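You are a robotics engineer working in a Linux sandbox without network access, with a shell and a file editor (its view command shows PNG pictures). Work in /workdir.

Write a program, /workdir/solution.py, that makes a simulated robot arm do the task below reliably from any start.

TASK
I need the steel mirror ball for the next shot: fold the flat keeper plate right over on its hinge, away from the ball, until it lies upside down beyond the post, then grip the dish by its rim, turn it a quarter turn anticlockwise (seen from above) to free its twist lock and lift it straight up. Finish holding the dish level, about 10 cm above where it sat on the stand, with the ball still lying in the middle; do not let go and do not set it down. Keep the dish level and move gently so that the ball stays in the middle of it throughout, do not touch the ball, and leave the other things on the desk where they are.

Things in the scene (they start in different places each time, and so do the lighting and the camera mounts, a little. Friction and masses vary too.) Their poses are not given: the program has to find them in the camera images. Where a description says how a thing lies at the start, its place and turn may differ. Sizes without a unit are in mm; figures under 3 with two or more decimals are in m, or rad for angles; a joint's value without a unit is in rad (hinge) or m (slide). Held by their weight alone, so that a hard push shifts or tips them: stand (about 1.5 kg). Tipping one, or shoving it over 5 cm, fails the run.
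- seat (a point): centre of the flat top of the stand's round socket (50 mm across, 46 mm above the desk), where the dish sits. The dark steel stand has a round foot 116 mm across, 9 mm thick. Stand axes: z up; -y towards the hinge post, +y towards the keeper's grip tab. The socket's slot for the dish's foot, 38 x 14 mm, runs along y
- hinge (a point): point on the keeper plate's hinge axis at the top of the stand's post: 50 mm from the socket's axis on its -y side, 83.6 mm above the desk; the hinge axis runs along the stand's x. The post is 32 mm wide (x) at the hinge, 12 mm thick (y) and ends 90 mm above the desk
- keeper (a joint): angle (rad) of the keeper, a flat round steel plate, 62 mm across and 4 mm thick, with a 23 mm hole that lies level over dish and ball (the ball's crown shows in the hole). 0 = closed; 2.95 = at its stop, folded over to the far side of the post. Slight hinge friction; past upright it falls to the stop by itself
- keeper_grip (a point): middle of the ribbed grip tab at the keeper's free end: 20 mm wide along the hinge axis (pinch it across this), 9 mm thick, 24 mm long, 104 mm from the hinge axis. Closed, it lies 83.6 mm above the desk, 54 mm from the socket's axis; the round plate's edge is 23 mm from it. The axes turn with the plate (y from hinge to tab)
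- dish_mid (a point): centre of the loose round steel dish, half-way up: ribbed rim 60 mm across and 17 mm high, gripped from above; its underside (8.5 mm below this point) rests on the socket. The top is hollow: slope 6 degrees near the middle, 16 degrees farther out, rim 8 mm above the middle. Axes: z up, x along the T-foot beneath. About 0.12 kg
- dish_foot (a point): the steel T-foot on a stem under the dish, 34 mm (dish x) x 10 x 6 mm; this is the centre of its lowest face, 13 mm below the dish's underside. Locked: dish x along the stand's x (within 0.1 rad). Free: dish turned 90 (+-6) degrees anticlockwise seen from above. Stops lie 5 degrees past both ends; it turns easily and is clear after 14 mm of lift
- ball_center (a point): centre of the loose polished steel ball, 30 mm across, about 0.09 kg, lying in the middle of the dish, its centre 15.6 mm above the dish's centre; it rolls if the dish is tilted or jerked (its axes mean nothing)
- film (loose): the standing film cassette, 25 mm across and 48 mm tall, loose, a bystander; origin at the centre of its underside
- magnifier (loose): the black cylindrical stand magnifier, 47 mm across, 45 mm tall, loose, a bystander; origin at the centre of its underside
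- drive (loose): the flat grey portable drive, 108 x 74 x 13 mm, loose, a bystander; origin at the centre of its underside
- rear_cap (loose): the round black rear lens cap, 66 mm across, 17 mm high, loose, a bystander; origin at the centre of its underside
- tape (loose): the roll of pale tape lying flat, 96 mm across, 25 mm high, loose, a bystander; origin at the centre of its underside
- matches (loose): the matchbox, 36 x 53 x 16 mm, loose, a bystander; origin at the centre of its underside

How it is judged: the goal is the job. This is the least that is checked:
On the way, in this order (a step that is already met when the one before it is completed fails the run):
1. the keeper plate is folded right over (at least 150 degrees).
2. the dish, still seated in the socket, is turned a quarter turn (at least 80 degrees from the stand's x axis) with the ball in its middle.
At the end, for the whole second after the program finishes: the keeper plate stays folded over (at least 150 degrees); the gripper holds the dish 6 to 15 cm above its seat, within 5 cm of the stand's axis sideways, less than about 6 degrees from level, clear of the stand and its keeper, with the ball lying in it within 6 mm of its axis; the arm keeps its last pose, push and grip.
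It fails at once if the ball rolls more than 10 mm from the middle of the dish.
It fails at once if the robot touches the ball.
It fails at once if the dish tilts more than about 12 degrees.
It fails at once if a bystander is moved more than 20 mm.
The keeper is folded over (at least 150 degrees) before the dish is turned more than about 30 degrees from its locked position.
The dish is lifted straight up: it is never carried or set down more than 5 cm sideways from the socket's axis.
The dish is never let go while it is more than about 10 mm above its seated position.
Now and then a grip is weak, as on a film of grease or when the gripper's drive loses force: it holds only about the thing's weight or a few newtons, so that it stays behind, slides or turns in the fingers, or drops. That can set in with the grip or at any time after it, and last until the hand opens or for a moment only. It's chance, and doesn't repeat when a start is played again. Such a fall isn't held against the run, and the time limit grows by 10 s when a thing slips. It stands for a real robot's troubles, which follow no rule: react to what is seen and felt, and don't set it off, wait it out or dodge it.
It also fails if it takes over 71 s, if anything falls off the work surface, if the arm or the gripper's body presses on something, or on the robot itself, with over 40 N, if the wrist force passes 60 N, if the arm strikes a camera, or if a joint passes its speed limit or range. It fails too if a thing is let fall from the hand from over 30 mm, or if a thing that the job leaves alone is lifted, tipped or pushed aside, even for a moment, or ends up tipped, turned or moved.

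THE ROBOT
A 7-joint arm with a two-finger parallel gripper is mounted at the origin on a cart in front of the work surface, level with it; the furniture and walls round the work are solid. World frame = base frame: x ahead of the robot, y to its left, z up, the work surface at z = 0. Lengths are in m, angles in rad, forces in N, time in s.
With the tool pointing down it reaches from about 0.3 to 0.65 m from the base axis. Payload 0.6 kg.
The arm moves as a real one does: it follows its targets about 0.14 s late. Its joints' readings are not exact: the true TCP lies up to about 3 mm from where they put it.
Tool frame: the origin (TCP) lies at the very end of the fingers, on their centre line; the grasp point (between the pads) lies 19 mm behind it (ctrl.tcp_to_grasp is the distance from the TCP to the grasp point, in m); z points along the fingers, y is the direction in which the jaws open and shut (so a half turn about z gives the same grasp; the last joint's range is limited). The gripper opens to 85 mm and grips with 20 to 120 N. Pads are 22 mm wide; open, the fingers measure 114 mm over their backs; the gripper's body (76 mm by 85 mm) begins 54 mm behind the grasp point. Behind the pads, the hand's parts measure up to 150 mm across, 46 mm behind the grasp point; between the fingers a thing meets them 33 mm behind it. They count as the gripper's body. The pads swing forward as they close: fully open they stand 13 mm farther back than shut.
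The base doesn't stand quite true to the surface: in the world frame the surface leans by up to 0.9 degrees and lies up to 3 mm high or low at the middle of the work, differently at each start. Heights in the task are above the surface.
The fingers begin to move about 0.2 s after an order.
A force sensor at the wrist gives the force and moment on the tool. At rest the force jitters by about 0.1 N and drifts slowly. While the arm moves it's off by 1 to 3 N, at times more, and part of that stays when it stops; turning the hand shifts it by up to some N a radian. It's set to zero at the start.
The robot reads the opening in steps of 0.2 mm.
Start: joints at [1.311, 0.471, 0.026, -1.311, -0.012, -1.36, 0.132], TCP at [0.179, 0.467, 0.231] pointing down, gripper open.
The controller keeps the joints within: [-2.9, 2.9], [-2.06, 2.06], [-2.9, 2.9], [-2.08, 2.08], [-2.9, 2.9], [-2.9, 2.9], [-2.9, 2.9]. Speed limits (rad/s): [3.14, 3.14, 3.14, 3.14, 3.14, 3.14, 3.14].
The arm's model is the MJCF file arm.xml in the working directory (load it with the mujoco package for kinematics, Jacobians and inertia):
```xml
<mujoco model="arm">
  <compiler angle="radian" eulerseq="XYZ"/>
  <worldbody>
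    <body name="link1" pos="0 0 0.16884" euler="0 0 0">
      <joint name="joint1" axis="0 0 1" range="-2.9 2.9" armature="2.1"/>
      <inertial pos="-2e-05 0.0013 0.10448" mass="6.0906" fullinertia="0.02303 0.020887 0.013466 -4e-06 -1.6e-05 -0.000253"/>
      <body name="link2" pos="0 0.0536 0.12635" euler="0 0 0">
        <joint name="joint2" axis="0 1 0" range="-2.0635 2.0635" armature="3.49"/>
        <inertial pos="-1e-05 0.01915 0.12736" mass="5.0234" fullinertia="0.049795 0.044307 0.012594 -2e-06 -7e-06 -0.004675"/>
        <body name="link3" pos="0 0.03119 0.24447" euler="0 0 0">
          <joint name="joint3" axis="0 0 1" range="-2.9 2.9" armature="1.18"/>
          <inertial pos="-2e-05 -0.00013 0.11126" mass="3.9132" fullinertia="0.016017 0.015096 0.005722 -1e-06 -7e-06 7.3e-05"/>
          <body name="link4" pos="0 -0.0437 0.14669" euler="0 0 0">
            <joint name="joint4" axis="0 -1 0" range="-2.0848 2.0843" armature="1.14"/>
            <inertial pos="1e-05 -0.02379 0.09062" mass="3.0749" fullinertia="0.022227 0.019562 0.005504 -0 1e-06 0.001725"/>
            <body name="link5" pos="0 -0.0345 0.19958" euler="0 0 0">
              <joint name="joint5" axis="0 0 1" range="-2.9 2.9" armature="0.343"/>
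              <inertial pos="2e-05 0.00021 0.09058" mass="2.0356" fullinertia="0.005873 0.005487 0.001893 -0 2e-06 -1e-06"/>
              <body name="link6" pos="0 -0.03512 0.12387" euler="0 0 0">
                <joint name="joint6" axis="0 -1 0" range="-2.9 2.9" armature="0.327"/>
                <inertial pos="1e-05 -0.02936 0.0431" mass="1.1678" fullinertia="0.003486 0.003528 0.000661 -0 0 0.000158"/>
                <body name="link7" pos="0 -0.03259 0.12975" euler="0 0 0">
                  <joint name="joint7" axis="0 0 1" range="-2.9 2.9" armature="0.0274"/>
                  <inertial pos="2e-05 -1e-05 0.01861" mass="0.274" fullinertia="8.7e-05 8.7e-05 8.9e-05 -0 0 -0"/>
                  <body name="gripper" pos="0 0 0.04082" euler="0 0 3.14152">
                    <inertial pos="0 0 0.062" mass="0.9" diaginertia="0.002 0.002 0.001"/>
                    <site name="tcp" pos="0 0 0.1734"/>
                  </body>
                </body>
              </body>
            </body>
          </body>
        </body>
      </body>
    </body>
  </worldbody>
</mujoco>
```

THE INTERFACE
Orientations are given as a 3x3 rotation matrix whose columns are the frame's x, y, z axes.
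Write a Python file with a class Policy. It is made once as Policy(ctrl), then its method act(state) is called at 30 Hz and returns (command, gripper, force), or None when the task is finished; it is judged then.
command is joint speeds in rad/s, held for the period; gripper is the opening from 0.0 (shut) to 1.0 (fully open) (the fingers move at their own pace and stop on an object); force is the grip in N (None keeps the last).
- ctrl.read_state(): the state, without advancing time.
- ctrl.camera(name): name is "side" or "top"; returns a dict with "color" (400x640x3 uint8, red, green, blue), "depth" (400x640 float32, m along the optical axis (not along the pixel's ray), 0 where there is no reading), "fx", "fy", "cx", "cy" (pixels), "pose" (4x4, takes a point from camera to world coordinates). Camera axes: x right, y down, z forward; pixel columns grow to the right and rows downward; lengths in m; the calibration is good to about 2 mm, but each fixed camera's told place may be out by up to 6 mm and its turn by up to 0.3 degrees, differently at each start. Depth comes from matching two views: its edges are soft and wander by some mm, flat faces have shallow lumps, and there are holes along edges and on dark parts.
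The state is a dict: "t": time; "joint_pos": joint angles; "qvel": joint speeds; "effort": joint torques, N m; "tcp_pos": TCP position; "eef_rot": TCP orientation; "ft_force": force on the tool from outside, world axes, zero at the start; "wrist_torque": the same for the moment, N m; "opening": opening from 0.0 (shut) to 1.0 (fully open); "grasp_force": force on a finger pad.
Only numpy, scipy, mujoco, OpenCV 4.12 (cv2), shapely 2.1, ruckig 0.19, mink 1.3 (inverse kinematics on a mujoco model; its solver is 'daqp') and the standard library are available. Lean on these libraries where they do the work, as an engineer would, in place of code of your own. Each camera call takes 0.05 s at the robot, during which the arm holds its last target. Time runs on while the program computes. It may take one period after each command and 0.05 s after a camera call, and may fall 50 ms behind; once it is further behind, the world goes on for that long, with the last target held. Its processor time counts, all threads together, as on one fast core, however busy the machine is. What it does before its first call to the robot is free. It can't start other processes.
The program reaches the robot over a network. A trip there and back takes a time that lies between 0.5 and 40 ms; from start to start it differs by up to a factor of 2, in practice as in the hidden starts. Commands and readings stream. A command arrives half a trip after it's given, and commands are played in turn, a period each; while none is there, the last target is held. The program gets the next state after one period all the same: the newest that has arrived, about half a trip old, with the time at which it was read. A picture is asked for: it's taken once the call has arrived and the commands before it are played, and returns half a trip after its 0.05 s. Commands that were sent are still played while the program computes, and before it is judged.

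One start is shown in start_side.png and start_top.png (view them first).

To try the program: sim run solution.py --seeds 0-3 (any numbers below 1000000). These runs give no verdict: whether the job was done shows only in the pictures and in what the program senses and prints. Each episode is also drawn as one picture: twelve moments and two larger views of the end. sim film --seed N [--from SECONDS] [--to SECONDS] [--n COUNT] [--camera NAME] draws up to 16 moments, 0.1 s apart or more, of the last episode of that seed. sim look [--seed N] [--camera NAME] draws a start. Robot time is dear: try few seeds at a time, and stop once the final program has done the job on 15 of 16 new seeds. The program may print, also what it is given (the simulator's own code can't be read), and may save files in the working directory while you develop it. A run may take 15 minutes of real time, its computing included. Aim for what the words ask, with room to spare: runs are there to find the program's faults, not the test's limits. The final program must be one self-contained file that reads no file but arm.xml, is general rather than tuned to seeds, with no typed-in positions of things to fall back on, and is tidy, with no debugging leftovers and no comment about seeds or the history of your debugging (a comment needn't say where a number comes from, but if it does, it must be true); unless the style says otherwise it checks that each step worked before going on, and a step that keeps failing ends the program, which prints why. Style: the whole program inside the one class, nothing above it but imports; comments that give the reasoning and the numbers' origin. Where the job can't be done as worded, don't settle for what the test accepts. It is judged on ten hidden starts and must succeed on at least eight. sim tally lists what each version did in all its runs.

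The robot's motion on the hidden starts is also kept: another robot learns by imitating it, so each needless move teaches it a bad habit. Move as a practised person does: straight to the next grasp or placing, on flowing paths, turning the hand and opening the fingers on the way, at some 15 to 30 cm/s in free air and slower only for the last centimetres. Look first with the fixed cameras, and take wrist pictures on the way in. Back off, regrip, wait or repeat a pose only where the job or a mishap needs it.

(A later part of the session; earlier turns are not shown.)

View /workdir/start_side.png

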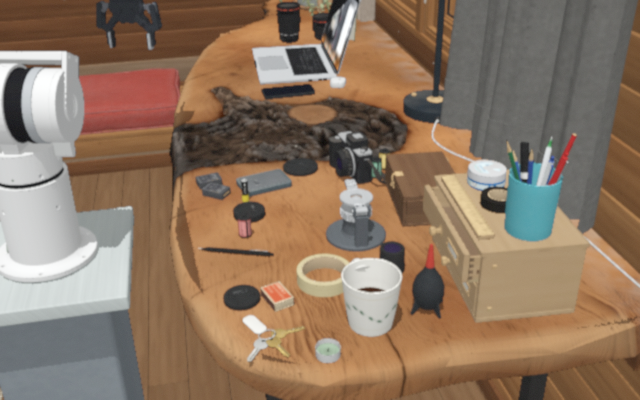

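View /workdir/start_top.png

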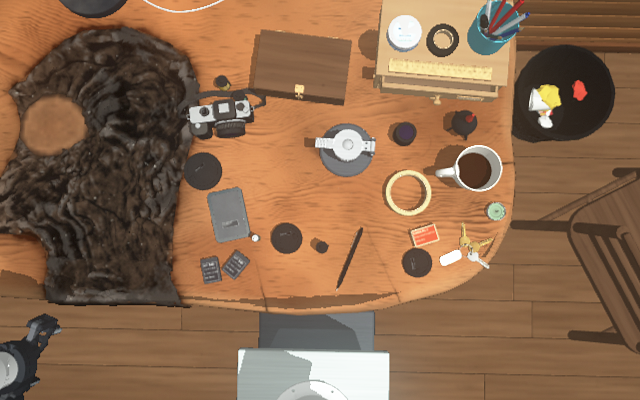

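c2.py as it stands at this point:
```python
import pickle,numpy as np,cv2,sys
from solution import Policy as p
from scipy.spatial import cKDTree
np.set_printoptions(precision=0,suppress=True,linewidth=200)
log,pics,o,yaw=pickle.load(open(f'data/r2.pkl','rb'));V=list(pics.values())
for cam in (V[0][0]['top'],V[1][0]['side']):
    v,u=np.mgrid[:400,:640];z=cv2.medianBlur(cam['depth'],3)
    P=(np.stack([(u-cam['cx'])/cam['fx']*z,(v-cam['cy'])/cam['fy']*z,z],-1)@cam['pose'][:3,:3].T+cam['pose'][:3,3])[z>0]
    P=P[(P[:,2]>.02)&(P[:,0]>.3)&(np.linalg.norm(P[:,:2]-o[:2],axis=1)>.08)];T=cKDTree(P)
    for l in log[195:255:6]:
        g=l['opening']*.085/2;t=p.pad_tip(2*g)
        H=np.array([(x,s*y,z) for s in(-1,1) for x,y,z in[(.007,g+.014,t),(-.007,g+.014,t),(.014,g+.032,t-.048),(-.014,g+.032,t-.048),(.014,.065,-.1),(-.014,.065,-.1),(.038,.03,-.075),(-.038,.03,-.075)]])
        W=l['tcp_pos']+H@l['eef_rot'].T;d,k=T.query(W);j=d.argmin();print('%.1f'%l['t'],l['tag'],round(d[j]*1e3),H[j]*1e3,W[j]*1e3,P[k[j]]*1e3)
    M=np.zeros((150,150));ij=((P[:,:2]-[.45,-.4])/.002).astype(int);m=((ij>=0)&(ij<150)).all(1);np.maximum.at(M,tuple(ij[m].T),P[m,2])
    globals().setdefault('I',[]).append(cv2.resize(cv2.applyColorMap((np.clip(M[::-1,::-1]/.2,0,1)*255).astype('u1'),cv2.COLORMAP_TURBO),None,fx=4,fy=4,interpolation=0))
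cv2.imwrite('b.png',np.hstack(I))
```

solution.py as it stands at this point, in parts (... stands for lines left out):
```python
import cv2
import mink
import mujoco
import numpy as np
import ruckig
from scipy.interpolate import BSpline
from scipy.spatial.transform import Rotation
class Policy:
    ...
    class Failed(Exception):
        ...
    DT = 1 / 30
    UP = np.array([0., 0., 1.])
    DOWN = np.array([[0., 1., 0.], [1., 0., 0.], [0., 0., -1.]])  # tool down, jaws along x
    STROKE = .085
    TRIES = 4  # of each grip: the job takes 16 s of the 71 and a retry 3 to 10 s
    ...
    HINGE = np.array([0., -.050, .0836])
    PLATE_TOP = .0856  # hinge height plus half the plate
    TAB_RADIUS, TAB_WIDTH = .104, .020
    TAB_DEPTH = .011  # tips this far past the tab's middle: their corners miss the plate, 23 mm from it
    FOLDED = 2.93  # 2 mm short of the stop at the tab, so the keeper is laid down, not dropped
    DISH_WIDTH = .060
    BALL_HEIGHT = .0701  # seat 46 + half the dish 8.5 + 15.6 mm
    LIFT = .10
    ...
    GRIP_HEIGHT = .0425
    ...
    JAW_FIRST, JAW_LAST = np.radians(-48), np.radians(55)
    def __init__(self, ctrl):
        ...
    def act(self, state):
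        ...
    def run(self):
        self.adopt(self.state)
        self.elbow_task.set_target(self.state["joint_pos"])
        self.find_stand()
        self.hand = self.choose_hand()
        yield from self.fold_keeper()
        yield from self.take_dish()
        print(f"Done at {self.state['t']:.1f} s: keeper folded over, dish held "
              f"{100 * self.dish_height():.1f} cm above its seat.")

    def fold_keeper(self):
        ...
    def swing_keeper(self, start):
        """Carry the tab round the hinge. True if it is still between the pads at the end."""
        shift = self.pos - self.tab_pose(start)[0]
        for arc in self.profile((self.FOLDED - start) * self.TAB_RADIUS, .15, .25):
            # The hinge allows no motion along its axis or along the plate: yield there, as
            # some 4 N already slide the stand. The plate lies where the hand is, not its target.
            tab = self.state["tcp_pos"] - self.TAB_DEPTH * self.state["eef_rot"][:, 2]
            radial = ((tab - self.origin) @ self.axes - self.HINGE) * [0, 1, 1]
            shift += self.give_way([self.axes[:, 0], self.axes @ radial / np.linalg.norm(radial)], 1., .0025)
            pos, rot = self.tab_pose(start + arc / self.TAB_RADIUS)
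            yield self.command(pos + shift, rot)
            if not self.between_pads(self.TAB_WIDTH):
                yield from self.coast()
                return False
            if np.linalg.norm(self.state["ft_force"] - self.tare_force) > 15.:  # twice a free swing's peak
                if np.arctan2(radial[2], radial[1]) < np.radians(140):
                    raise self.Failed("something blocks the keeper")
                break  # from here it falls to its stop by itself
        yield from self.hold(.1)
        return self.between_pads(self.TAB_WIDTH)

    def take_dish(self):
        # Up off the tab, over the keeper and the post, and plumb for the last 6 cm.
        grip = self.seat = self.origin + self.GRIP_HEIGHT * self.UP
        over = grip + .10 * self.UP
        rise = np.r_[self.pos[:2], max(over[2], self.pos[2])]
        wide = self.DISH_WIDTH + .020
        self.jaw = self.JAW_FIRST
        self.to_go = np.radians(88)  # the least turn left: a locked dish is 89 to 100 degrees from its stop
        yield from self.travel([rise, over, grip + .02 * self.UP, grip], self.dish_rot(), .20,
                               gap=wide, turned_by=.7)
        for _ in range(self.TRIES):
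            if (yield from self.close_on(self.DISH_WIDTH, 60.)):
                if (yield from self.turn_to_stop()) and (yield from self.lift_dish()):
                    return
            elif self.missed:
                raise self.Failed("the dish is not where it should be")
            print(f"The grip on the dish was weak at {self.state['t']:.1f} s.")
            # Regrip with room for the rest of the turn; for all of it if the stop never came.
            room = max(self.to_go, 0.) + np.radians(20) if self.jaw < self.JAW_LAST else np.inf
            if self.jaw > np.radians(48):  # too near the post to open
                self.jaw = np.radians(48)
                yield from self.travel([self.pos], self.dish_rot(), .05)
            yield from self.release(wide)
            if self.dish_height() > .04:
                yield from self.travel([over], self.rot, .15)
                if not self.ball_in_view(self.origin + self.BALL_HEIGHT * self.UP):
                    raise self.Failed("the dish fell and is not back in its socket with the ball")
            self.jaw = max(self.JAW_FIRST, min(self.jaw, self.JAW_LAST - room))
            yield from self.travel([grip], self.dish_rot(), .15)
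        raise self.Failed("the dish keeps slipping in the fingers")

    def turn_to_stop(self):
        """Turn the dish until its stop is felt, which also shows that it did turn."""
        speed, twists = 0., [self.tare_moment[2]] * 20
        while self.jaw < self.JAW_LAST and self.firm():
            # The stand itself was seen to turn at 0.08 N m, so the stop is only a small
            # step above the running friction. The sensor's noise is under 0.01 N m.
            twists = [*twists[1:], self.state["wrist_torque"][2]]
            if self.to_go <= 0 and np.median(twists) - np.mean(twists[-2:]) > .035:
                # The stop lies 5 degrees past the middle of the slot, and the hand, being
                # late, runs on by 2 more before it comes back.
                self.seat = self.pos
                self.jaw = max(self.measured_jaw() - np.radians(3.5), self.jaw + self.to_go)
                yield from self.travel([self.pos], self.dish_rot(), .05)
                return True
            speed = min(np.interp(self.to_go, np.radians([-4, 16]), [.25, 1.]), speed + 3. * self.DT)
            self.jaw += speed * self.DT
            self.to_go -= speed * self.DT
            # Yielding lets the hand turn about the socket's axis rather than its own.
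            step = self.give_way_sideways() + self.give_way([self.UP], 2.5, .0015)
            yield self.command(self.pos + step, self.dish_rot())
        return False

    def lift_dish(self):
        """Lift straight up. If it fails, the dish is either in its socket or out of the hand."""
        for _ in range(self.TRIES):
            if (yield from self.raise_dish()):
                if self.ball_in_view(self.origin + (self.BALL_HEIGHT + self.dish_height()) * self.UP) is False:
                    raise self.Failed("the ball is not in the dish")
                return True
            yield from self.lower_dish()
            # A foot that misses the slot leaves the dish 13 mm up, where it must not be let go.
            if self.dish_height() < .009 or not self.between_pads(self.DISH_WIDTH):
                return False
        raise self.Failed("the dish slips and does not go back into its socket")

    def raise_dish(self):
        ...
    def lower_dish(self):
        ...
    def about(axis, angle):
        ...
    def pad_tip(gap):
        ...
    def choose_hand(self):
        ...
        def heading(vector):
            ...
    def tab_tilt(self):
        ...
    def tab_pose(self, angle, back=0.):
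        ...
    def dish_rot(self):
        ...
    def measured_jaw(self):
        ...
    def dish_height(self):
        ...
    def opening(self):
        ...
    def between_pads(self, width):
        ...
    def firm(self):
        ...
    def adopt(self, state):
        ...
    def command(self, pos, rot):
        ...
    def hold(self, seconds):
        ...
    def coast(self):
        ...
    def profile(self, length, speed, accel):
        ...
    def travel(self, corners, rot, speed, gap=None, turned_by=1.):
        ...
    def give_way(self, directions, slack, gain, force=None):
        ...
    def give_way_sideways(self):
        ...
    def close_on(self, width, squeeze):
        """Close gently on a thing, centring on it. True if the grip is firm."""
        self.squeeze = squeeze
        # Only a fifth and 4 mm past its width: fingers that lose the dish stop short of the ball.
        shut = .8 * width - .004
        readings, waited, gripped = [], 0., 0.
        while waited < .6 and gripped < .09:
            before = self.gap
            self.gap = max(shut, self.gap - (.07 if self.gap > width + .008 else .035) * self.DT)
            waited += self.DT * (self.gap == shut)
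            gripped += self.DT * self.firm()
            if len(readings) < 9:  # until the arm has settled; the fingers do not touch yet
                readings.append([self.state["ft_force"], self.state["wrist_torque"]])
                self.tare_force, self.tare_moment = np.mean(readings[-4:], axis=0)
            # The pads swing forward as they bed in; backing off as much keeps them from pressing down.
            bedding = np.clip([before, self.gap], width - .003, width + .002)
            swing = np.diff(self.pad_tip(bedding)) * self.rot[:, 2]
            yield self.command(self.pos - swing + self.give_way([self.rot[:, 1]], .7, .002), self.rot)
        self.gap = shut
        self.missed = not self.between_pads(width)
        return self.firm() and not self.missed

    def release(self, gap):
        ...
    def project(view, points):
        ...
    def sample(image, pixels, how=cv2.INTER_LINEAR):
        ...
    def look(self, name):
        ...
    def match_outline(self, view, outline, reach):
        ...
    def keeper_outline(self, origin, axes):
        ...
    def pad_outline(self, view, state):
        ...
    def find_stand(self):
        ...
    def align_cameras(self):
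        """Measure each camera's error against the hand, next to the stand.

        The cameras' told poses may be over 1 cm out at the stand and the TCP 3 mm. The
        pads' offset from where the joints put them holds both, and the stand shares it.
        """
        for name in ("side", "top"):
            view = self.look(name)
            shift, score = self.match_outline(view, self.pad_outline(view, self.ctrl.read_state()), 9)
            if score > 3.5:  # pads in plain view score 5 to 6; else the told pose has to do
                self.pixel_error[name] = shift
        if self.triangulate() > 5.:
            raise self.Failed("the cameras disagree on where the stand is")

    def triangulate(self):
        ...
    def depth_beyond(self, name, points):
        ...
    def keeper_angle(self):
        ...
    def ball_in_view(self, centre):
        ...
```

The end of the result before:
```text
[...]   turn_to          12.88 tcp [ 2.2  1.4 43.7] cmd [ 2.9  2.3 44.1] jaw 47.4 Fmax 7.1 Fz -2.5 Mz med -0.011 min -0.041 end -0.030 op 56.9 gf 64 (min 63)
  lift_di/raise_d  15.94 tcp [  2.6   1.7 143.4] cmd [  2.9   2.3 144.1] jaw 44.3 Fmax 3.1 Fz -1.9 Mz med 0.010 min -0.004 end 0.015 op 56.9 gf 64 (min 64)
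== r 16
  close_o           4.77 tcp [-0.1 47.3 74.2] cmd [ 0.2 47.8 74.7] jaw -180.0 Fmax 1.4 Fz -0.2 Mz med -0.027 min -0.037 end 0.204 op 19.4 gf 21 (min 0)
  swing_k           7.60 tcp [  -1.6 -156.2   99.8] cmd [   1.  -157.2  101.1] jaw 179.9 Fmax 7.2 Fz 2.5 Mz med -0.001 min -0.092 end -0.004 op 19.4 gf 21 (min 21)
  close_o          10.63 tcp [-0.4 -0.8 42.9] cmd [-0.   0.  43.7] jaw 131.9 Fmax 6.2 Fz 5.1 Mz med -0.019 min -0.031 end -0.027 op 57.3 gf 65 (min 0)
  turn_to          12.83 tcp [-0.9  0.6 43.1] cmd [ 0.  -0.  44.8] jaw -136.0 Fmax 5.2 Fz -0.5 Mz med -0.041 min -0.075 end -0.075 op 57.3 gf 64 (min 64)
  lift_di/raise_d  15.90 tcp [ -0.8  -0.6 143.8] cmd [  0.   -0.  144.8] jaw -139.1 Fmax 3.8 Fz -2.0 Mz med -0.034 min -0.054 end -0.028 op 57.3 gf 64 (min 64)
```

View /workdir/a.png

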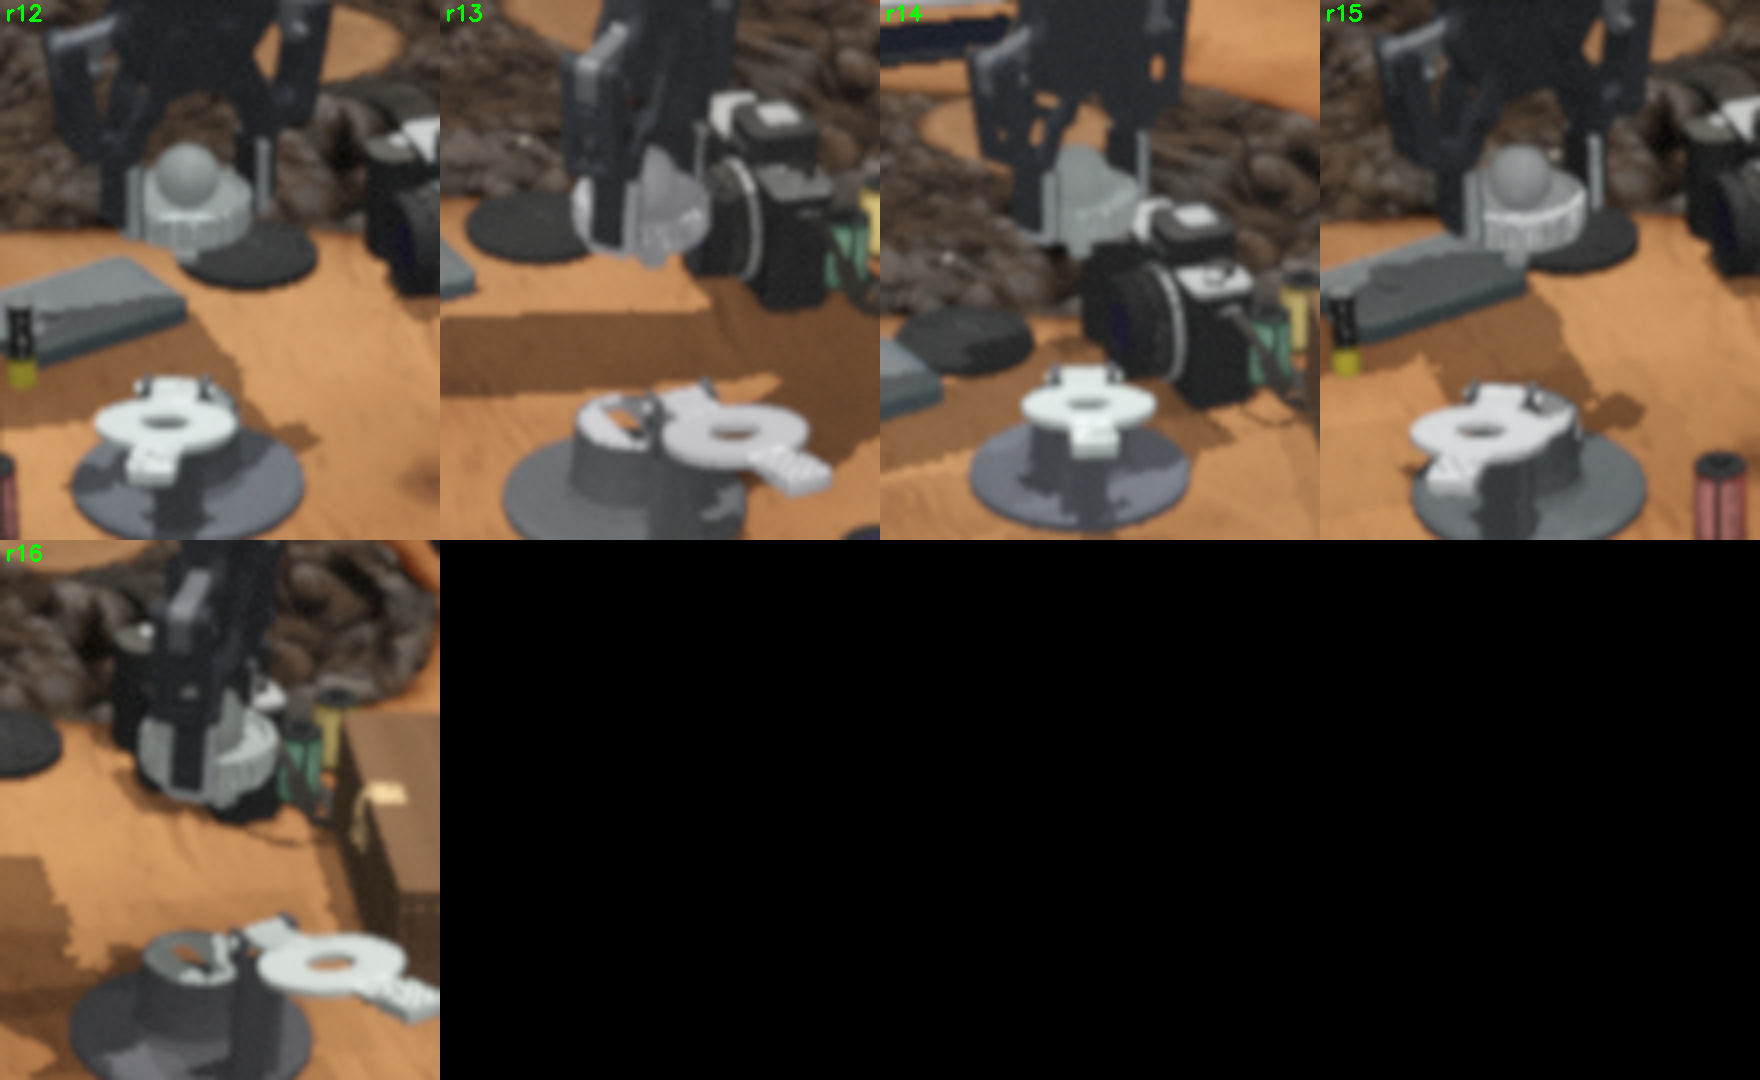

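```bash
cd /workdir; python - <<'E'
import pickle,numpy as np
np.set_printoptions(linewidth=220,precision=0,suppress=True)
for i,a,b in((12,12.9,13.6),(10,27.9,28.6),(3,11.5,11.95)):
    log=pickle.load(open(f'data/r{i}.pkl','rb'))[0];print(i,[(round(l['opening']*85,1),round(l['grasp_force'])) for l in log if a<l['t']<b])
for i in (4,5,7,8,9,11,13,14,15,16):
    log=pickle.load(open(f'data/r{i}.pkl','rb'))[0]
    k=[j for j,l in enumerate(log) if l['tag']=='turn_to/travel'][0]
    print(i,np.array([l['wrist_torque'][2] for l in log[k-22:k+1]])*1e3,'|',np.array([l['wrist_torque'][2] for l in log[k+1:k+14]])*1e3)
E
python c.py 13 16
```

```text
12 [(60.3, 0), (59.2, 7), (58.4, 26), (57.5, 49), (57.1, 64), (57.1, 64), (57.1, 64), (57.1, 65), (57.1, 64), (57.9, 35), (58.8, 16), (59.0, 12), (59.0, 11), (59.0, 11), (59.0, 10), (59.0, 10), (62.4, 0), (67.1, 0), (71.8, 0), (76.3, 0)]
10 [(59.2, 6), (58.4, 24), (57.5, 46), (56.9, 65), (56.9, 65), (56.9, 65), (56.9, 64), (56.9, 64), (57.3, 54), (58.6, 20), (58.8, 14), (58.8, 13), (58.8, 13), (58.8, 13), (58.8, 12), (58.8, 12), (62.4, 0), (66.9, 0), (71.6, 0), (76.0, 0)]
3 [(56.9, 64), (56.9, 64), (56.9, 64), (56.9, 64), (58.1, 25), (58.8, 12), (59.0, 10), (59.0, 9), (59.0, 9), (59.0, 9), (59.0, 9), (62.4, 0), (67.1, 0), (71.8, 0)]
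4 [ -31.  -15.  -14.  -24.   -8.  -19.  -17.  -11.  -31.  -45.  -48.  -38.  -49.  -43.  -52.  -54.  -42.  -55.  -44.  -38.  -38.  -57. -125.] | [-100.  -89. -119. -117. -100. -110. -105.  -66.   -1.   17.   20.   -2.    3.]
5 [-27. -13.  -7. -13. -17. -34. -41. -38. -45. -44. -30. -23. -41. -40. -37. -44. -54. -41. -44. -40. -47. -76. -82.] | [ -70.  -86. -102. -115. -100. -112.  -84.  -47.    3.   12.   -0.   -4.    3.]
7 [ 19.  10.   4.   6.   3.  18.   2.   3.   0.  -6.  -4. -21. -19. -26. -13. -27. -19. -16. -18.  -1.  -9. -62. -97.] | [ -80.  -80.  -97. -103. -106. -105.  -70.  -62.    0.   22.   31.   18.    9.]
8 [ -37.  -29.  -35.  -27.  -42.  -43.  -44.  -41.  -44.  -50.  -52.  -44.  -59.  -50.  -56.  -46.  -39.  -50.  -44.  -42.  -41.  -91. -105.] | [ -95. -101. -105. -105. -114. -108. -104.  -88.  -48.  -16.  -16.  -28.  -21.]
9 [-25. -16. -26. -20. -13. -29. -32. -29. -30. -36. -38. -47. -43. -43. -44. -35. -40. -44. -43. -41. -52. -97. -98.] | [ -92. -100. -112. -108. -109. -123.  -97.  -58.  -11.   -7.    2.   -2.    1.]
11 [ -22.  -33.  -17.  -28.  -24.  -28.  -21.  -15.  -39.  -30.  -32.  -32.  -34.  -31.  -31.  -20.  -23.  -20.  -18.  -22.  -26.  -76. -101.] | [-75. -80. -81. -93. -87. -88. -86. -45. -22.  -6.  -3.   2.   2.]
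13 [ -8.  -6.  -4.   5.  -3.  -4.  -3.  -5.   2.   1.   2. -20. -17. -17. -18. -23. -23. -25. -30. -27. -30. -35. -81.] | [ -74.  -74.  -93. -111. -113. -103.  -88.  -63.  -14.  -16.  -11.  -10.    2.]
14 [ -4.  -8.   3.   8.  -6. -12.  -1.   0. -15. -17. -24. -17. -18. -32. -31. -34. -36. -18. -26. -45. -30. -34. -80.] | [-103. -107. -104. -127. -131. -120. -115.  -82.  -28.   13.   14.   26.    5.]
15 [  5.   9.  14.  -4.  -5.   2.  -2. -22. -15. -12.   2. -20. -16. -26. -27. -22. -21. -34. -41. -28. -34. -30. -87.] | [ -96.  -93.  -92. -134. -128. -130. -107.  -74.    1.   19.   27.   31.   36.]
16 [ -45.  -56.  -43.  -38.  -50.  -39.  -37.  -51.  -45.  -54.  -38.  -48.  -52.  -55.  -63.  -55.  -49.  -60.  -54.  -57.  -72.  -75. -103.] | [ -92.  -91.  -88. -104.  -99. -102.  -86.  -56.  -42.  -38.  -32.  -25.  -23.]
13 folded plate moved [ 3.7 -0.6  0.4] 7.2 | side pads end-hover px [-1.2 -0.8] 2.4 {'in': 0.05, 'out': 0.038} jmax [1.31, 0.83, 0.03, 1.73, 0.75, 1.44, 2.56] q4 -1.08
14 folded plate moved [2.6 0.  0.1] 7.5 | side pads end-hover px [-0.4  0.1] 2.8 {'in': 0.03, 'out': 0.044} jmax [1.31, 1.07, 0.03, 1.4, 0.35, 1.73, 2.04] q4 -0.69
15 folded plate moved [1.9 0.5 0.2] 7.8 | side pads end-hover px [ 0.1 -0.7] 3.4 {'in': 0.089, 'out': 0.047} jmax [1.31, 0.91, 0.03, 1.78, 0.43, 1.66, 1.97] q4 -1.17
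16 folded plate moved [ 0.2 -1.6  0.1] 7.6 | side pads end-hover px [6.4 1.1] 2.5 {'in': 0.082, 'out': 0.008} jmax [1.31, 1.07, 0.03, 1.85, 0.86, 1.5, 2.22] q4 -0.59
```

```bash
cd /workdir; sed -i 's/r2.pkl/r16.pkl/; s/195:255:6/207:270:4/' c2.py; python c2.py | head -16
```

```text
7.2 swing_k 26 [  7. -24.   0.] [ 652. -198.  130.] [ 676. -208.  126.]
7.3 swing_k 22 [  7. -24.   0.] [ 654. -205.  117.] [ 676. -205.  118.]
7.4 swing_k 20 [  7. -24.   0.] [ 656. -208.  108.] [ 674. -213.  102.]
7.6 swing_k 18 [  7. -24.   0.] [ 656. -210.  102.] [ 674. -213.  102.]
7.7 swing_k/hold 17 [  7. -24.   0.] [ 657. -209.  101.] [ 674. -213.  102.]
7.8 release 17 [  7. -24.   0.] [ 658. -209.  102.] [ 674. -213.  102.]
8.0 release 15 [  7. -26.  -0.] [ 660. -208.  102.] [ 674. -213.  102.]
8.1 travel 11 [  7. -30.  -1.] [ 665. -207.  103.] [ 675. -212.  100.]
8.2 travel 11 [  7. -30.  -1.] [ 665. -207.  103.] [ 675. -212.  100.]
8.4 travel 13 [  7. -30.  -1.] [ 664. -207.  107.] [ 674. -213.  102.]
8.5 travel 14 [  7. -30.  -1.] [ 662. -206.  119.] [ 676. -205.  118.]
8.6 travel 23 [  7. -30.  -1.] [ 657. -194.  135.] [ 679. -197.  131.]
8.8 travel 31 [  7. -34.  -2.] [ 653. -175.  145.] [ 679. -176.  130.]
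8.9 travel 36 [  7. -44.  -5.] [ 652. -157.  151.] [ 681. -162.  132.]
9.0 travel 43 [  7. -53. -11.] [ 649. -142.  157.] [ 683. -148.  131.]
9.2 travel 55 [ -7. -54. -11.] [ 642. -112.  153.] [ 686. -131.  127.]
```

```bash
cd /workdir; cat edh.py > ed4.py; cat >> ed4.py <<'E'
rep('''        self.to_go = np.radians(88)  # the least turn left: a locked dish is 89 to 100 degrees from its stop
''','''        # What is left of the quarter turn. A locked dish is 89 to 100 degrees from its stop,
        # and a slip only adds to that.
        self.to_go = np.pi / 2
''')
rep('np.radians([-4, 16])','np.radians([-2, 18])')
rep('''                # late, runs on by 2 more before it comes back.
''','''                # late, runs on by 2 more. It never comes back to less than a quarter turn.
''')
rep('some 4 N already slide the stand','some 5 N can slide the stand')
rep('score 5 to 6','score 4 to 6')
rep('''                if self.ball_in_view(self.origin + (self.BALL_HEIGHT + self.dish_height()) * self.UP) is False:
                    raise self.Failed("the ball is not in the dish")
''','')
rep('''        print(f"Done at {self.state['t']:.1f} s: keeper folded over, dish held "
              f"{100 * self.dish_height():.1f} cm above its seat.")
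''','''        ball = self.ball_in_view(self.origin + (self.BALL_HEIGHT + self.dish_height()) * self.UP)
        if ball is False:
            raise self.Failed("the ball is not in the dish")
        print(f"Done at {self.state['t']:.1f} s: keeper folded over, dish held {100 * self.dish_height():.1f} cm "
              f"above its seat, ball {'seen in it' if ball else 'hidden by a finger'}.")
''')
rep('''        # Only a fifth and 4 mm past its width: fingers that lose the dish stop short of the ball.
''','''        # Ordered to 44 mm on the dish, not shut: fingers that lose it stop short of the 30 mm ball.
''')
rep('''True if the grip is firm."""''','''True if the grip is firm.

        Sets `missed` if nothing of that width is between the pads, and zeroes the wrist sensor.
        """''')
open('solution.py','w').write(s)
E
python ed4.py; sed -n 1,275p solution.py; awk 'length>115' solution.py
```

```text
import cv2
import mink
import mujoco
import numpy as np
import ruckig
from scipy.interpolate import BSpline
from scipy.spatial.transform import Rotation


class Policy:
    """Folds the keeper over, unlocks the dish and lifts it with the ball in it.

    The job is one generator that yields a command each period. Units are m, rad,
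    N and s. Sizes of the stand and the hand are the task's unless said otherwise.
    """

    class Failed(Exception):
        """A step did not work and trying it again would not help."""

    DT = 1 / 30
    UP = np.array([0., 0., 1.])
    DOWN = np.array([[0., 1., 0.], [1., 0., 0.], [0., 0., -1.]])  # tool down, jaws along x
    STROKE = .085
    TRIES = 4  # of each grip: the job takes 16 s of the 71 and a retry 3 to 10 s

    # Stand frame: origin on the desk under the socket, +y towards the keeper's tab.
    HINGE = np.array([0., -.050, .0836])
    PLATE_TOP = .0856  # hinge height plus half the plate
    TAB_RADIUS, TAB_WIDTH = .104, .020
    TAB_DEPTH = .011  # tips this far past the tab's middle: their corners miss the plate, 23 mm from it
    FOLDED = 2.93  # 2 mm short of the stop at the tab, so the keeper is laid down, not dropped
    DISH_WIDTH = .060
    BALL_HEIGHT = .0701  # seat 46 + half the dish 8.5 + 15.6 mm
    LIFT = .10

    # TCP height for the dish. At its width the pads stand 5 mm back, so they cover
    # 15 mm of the 17 mm rim and the palm stays 10 mm above the ball.
    GRIP_HEIGHT = .0425
    # The post lies between the fingers at both ends of the turn. Jaw angles from the
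    # stand's x: the first leaves 42 degrees to the post for the open finger, the last
    # leaves 35 for the shut one and allows the 100 degrees from stop to stop.
    JAW_FIRST, JAW_LAST = np.radians(-48), np.radians(55)

    def __init__(self, ctrl):
        self.ctrl = ctrl
        cv2.setNumThreads(1)
        model = mujoco.MjModel.from_xml_path("arm.xml")
        self.arm = mink.Configuration(model)
        self.tool_task = mink.FrameTask("tcp", "site", position_cost=1., orientation_cost=.3)
        # Seven joints for six freedoms: keeping joint 3 still keeps the elbow up.
        self.elbow_task = mink.PostureTask(model, cost=1e-4 + .02 * (np.arange(7) == 2))
        self.gap, self.squeeze = self.STROKE, 20.
        self.job = self.run()

    def act(self, state):
        self.state = state
        try:
            return next(self.job, None)
        except self.Failed as why:
            print(f"Stopped at {state['t']:.1f} s: {why}.")
            return None

    # ------------------------------------------------------------------ the job

    def run(self):
        self.adopt(self.state)
        self.elbow_task.set_target(self.state["joint_pos"])
        self.find_stand()
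        self.hand = self.choose_hand()
        yield from self.fold_keeper()
        yield from self.take_dish()
        ball = self.ball_in_view(self.origin + (self.BALL_HEIGHT + self.dish_height()) * self.UP)
        if ball is False:
            raise self.Failed("the ball is not in the dish")
        print(f"Done at {self.state['t']:.1f} s: keeper folded over, dish held {100 * self.dish_height():.1f} cm "
              f"above its seat, ball {'seen in it' if ball else 'hidden by a finger'}.")

    def fold_keeper(self):
        # The hand comes in leaning, which shows its pads to both cameras 4 cm from the tab.
        self.tilt = self.tab_tilt()
        pos, rot = self.tab_pose(0., back=.04)
        self.gap = .055
        yield from self.travel([pos + .08 * self.UP - .05 * rot[:, 2], pos], rot, .30)
        yield from self.hold(.1)
        self.align_cameras()
        # A joint may sag by 0.01 rad at the start and recover once it moves. With the
        # arm at rest here, its readings say where the targets really are.
        self.adopt(self.ctrl.read_state())
        angle = 0.
        path = [self.tab_pose(angle, back=.015)[0]]
        for _ in range(self.TRIES):
            self.gap = self.TAB_WIDTH + .016
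            pos, rot = self.tab_pose(angle)
            yield from self.travel([*path, pos], rot, .15)
            # The least grip there is: the tab has to pivot between the pads.
            if not (yield from self.close_on(self.TAB_WIDTH, 20.)):
                if self.missed:
                    raise self.Failed("the keeper's tab is not where it was seen")
                print(f"The grip on the tab was weak at {self.state['t']:.1f} s.")
                yield from self.release(self.TAB_WIDTH + .012)
                path = []
                continue
            held = yield from self.swing_keeper(angle)
            yield from self.release(self.TAB_WIDTH + .012)  # no wider: clutter may stand close
            if held:
                return
            print(f"The tab slipped out at {self.state['t']:.1f} s.")
            # Out of the keeper's way; it falls shut, falls open or stays near upright.
            yield from self.travel([self.pos - .05 * self.rot[:, 2]], self.rot, .15)
            angle = self.keeper_angle()
            if angle > np.radians(155):
                return
            path = [self.tab_pose(angle, back)[0] for back in (.06, .015)]
        raise self.Failed("the keeper's tab keeps slipping out of the fingers")

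    def swing_keeper(self, start):
        """Carry the tab round the hinge. True if it is still between the pads at the end."""
        shift = self.pos - self.tab_pose(start)[0]
        for arc in self.profile((self.FOLDED - start) * self.TAB_RADIUS, .15, .25):
            # The hinge allows no motion along its axis or along the plate: yield there, as
            # some 5 N can slide the stand. The plate lies where the hand is, not its target.
            tab = self.state["tcp_pos"] - self.TAB_DEPTH * self.state["eef_rot"][:, 2]
            radial = ((tab - self.origin) @ self.axes - self.HINGE) * [0, 1, 1]
            shift += self.give_way([self.axes[:, 0], self.axes @ radial / np.linalg.norm(radial)], 1., .0025)
            pos, rot = self.tab_pose(start + arc / self.TAB_RADIUS)
            yield self.command(pos + shift, rot)
            if not self.between_pads(self.TAB_WIDTH):
                yield from self.coast()
                return False
            if np.linalg.norm(self.state["ft_force"] - self.tare_force) > 15.:  # twice a free swing's peak
                if np.arctan2(radial[2], radial[1]) < np.radians(140):
                    raise self.Failed("something blocks the keeper")
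                break  # from here it falls to its stop by itself
        yield from self.hold(.1)
        return self.between_pads(self.TAB_WIDTH)

    def take_dish(self):
        # Up off the tab, over the keeper and the post, and plumb for the last 6 cm.
        grip = self.seat = self.origin + self.GRIP_HEIGHT * self.UP
        over = grip + .10 * self.UP
        rise = np.r_[self.pos[:2], max(over[2], self.pos[2])]
        wide = self.DISH_WIDTH + .020
        self.jaw = self.JAW_FIRST
        # What is left of the quarter turn. A locked dish is 89 to 100 degrees from its stop,
        # and a slip only adds to that.
        self.to_go = np.pi / 2
        yield from self.travel([rise, over, grip + .02 * self.UP, grip], self.dish_rot(), .20,
                               gap=wide, turned_by=.7)
        for _ in range(self.TRIES):
            if (yield from self.close_on(self.DISH_WIDTH, 60.)):
                if (yield from self.turn_to_stop()) and (yield from self.lift_dish()):
                    return
            elif self.missed:
                raise self.Failed("the dish is not where it should be")
            print(f"The grip on the dish was weak at {self.state['t']:.1f} s.")
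            # Regrip with room for the rest of the turn; for all of it if the stop never came.
            room = max(self.to_go, 0.) + np.radians(20) if self.jaw < self.JAW_LAST else np.inf
            if self.jaw > np.radians(48):  # too near the post to open
                self.jaw = np.radians(48)
                yield from self.travel([self.pos], self.dish_rot(), .05)
            yield from self.release(wide)
            if self.dish_height() > .04:
                yield from self.travel([over], self.rot, .15)
                if not self.ball_in_view(self.origin + self.BALL_HEIGHT * self.UP):
                    raise self.Failed("the dish fell and is not back in its socket with the ball")
            self.jaw = max(self.JAW_FIRST, min(self.jaw, self.JAW_LAST - room))
            yield from self.travel([grip], self.dish_rot(), .15)
        raise self.Failed("the dish keeps slipping in the fingers")

    def turn_to_stop(self):
        """Turn the dish until its stop is felt, which also shows that it did turn."""
        speed, twists = 0., [self.tare_moment[2]] * 20
        while self.jaw < self.JAW_LAST and self.firm():
            # The stand itself was seen to turn at 0.08 N m, so the stop is only a small
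            # step above the running friction. The sensor's noise is under 0.01 N m.
            twists = [*twists[1:], self.state["wrist_torque"][2]]
            if self.to_go <= 0 and np.median(twists) - np.mean(twists[-2:]) > .035:
                # The stop lies 5 degrees past the middle of the slot, and the hand, being
                # late, runs on by 2 more. It never comes back to less than a quarter turn.
                self.seat = self.pos
                self.jaw = max(self.measured_jaw() - np.radians(3.5), self.jaw + self.to_go)
                yield from self.travel([self.pos], self.dish_rot(), .05)
                return True
            speed = min(np.interp(self.to_go, np.radians([-2, 18]), [.25, 1.]), speed + 3. * self.DT)
            self.jaw += speed * self.DT
            self.to_go -= speed * self.DT
            # Yielding lets the hand turn about the socket's axis rather than its own.
            step = self.give_way_sideways() + self.give_way([self.UP], 2.5, .0015)
            yield self.command(self.pos + step, self.dish_rot())
        return False

    def lift_dish(self):
        """Lift straight up. If it fails, the dish is either in its socket or out of the hand."""
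        for _ in range(self.TRIES):
            if (yield from self.raise_dish()):
                return True
            yield from self.lower_dish()
            # A foot that misses the slot leaves the dish 13 mm up, where it must not be let go.
            if self.dish_height() < .009 or not self.between_pads(self.DISH_WIDTH):
                return False
        raise self.Failed("the dish slips and does not go back into its socket")

    def raise_dish(self):
        """True if the dish arrives at its height and is still firmly held 0.3 s later."""
        low = self.pos[2] - self.seat[2]
        # 0.1 m/s^2 adds 1 % to the load and is slow enough at first to feel a caught foot.
        rises = self.profile(self.LIFT - low, .12, .1)
        for rise in rises + rises[-1:] * 10:
            in_slot = self.dish_height() < .014
            if in_slot:
                self.seat = self.seat + self.give_way_sideways()
            yield self.command(self.seat + (low + rise) * self.UP, self.rot)
            # Dish and ball weigh 2 N and the sensor may be off by 3 N.
            caught = in_slot and self.tare_force[2] - self.state["ft_force"][2] > 7.
            if caught or not (self.firm() and self.between_pads(self.DISH_WIDTH)):
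                yield from self.coast()
                return False
        return True

    def lower_dish(self):
        """Take a slipping dish back down the way it came, unless the grip recovers on the way."""
        top, firm_for = self.pos, 0.
        for drop in self.profile(top[2] - self.seat[2], .15, .3):
            firm_for = (firm_for + self.DT) * self.firm()
            recovered = firm_for > .2 and self.dish_height() > .03
            landed = self.state["ft_force"][2] - self.tare_force[2] > 6.  # early if it slid down the pads
            if recovered or not self.between_pads(self.DISH_WIDTH):
                yield from self.coast()
                return
            if landed:
                break
            yield self.command(top - drop * self.UP, self.rot)
        yield from self.hold(.2)

    # ---------------------------------------------------------- poses and senses

    @staticmethod
    def about(axis, angle):
        return Rotation.from_euler(axis, angle).as_matrix()

    @staticmethod
    def pad_tip(gap):
        """Tool z of the pads' ends: they swing on a circle that puts them 13 mm back when fully open."""
        return np.sqrt(.0575 ** 2 - (gap / 2 - .0055) ** 2) - .0572

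    def choose_hand(self):
        """Of the two like grasps, the nearer one, unless joint 7 would run out in the turn."""
        def heading(vector):
            return np.arctan2(vector[1], vector[0])
        # With the tool down, joint 7 takes up the base's turn less the hand's.
        base_turn = heading(self.origin) - heading(self.pos)
        hand_turn = heading(self.axes[:, 0]) + self.JAW_LAST - heading(self.rot[:, 1])
        fits = abs(self.arm.q[6] + base_turn - hand_turn) < 2.8  # the limit is 2.9
        return self.DOWN if fits else self.DOWN @ self.about("z", np.pi)

    def tab_tilt(self):
        """The hand's lean at the shut tab: 35 degrees, less where the arm would be stretched."""
        for tilt in np.radians(np.arange(35, 10, -2)):
            # From arm.xml: wrist 0.34 behind the TCP, shoulder 0.295 up, 0.715 between at most.
            wrist = self.origin + self.axes @ [0, .054 + .34 * np.sin(tilt), .0836 + .34 * np.cos(tilt)]
            if np.linalg.norm(wrist - .295 * self.UP) < .67:
                break
        return tilt

    def tab_pose(self, angle, back=0.):
        """Tool pose on the tab at a keeper angle; the hand comes upright as the keeper opens."""
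        rot = self.axes @ self.about("x", self.tilt * (angle / self.FOLDED - 1)) @ self.hand
        tab = self.HINGE + self.TAB_RADIUS * np.array([0, np.cos(angle), np.sin(angle)])
        return self.origin + self.axes @ tab + (self.TAB_DEPTH - back) * rot[:, 2], rot

    def dish_rot(self):
        return self.axes @ self.about("z", self.jaw) @ self.hand

    def measured_jaw(self):
        x, y, _ = (self.axes.T @ self.state["eef_rot"] @ self.hand.T)[:, 0]
```

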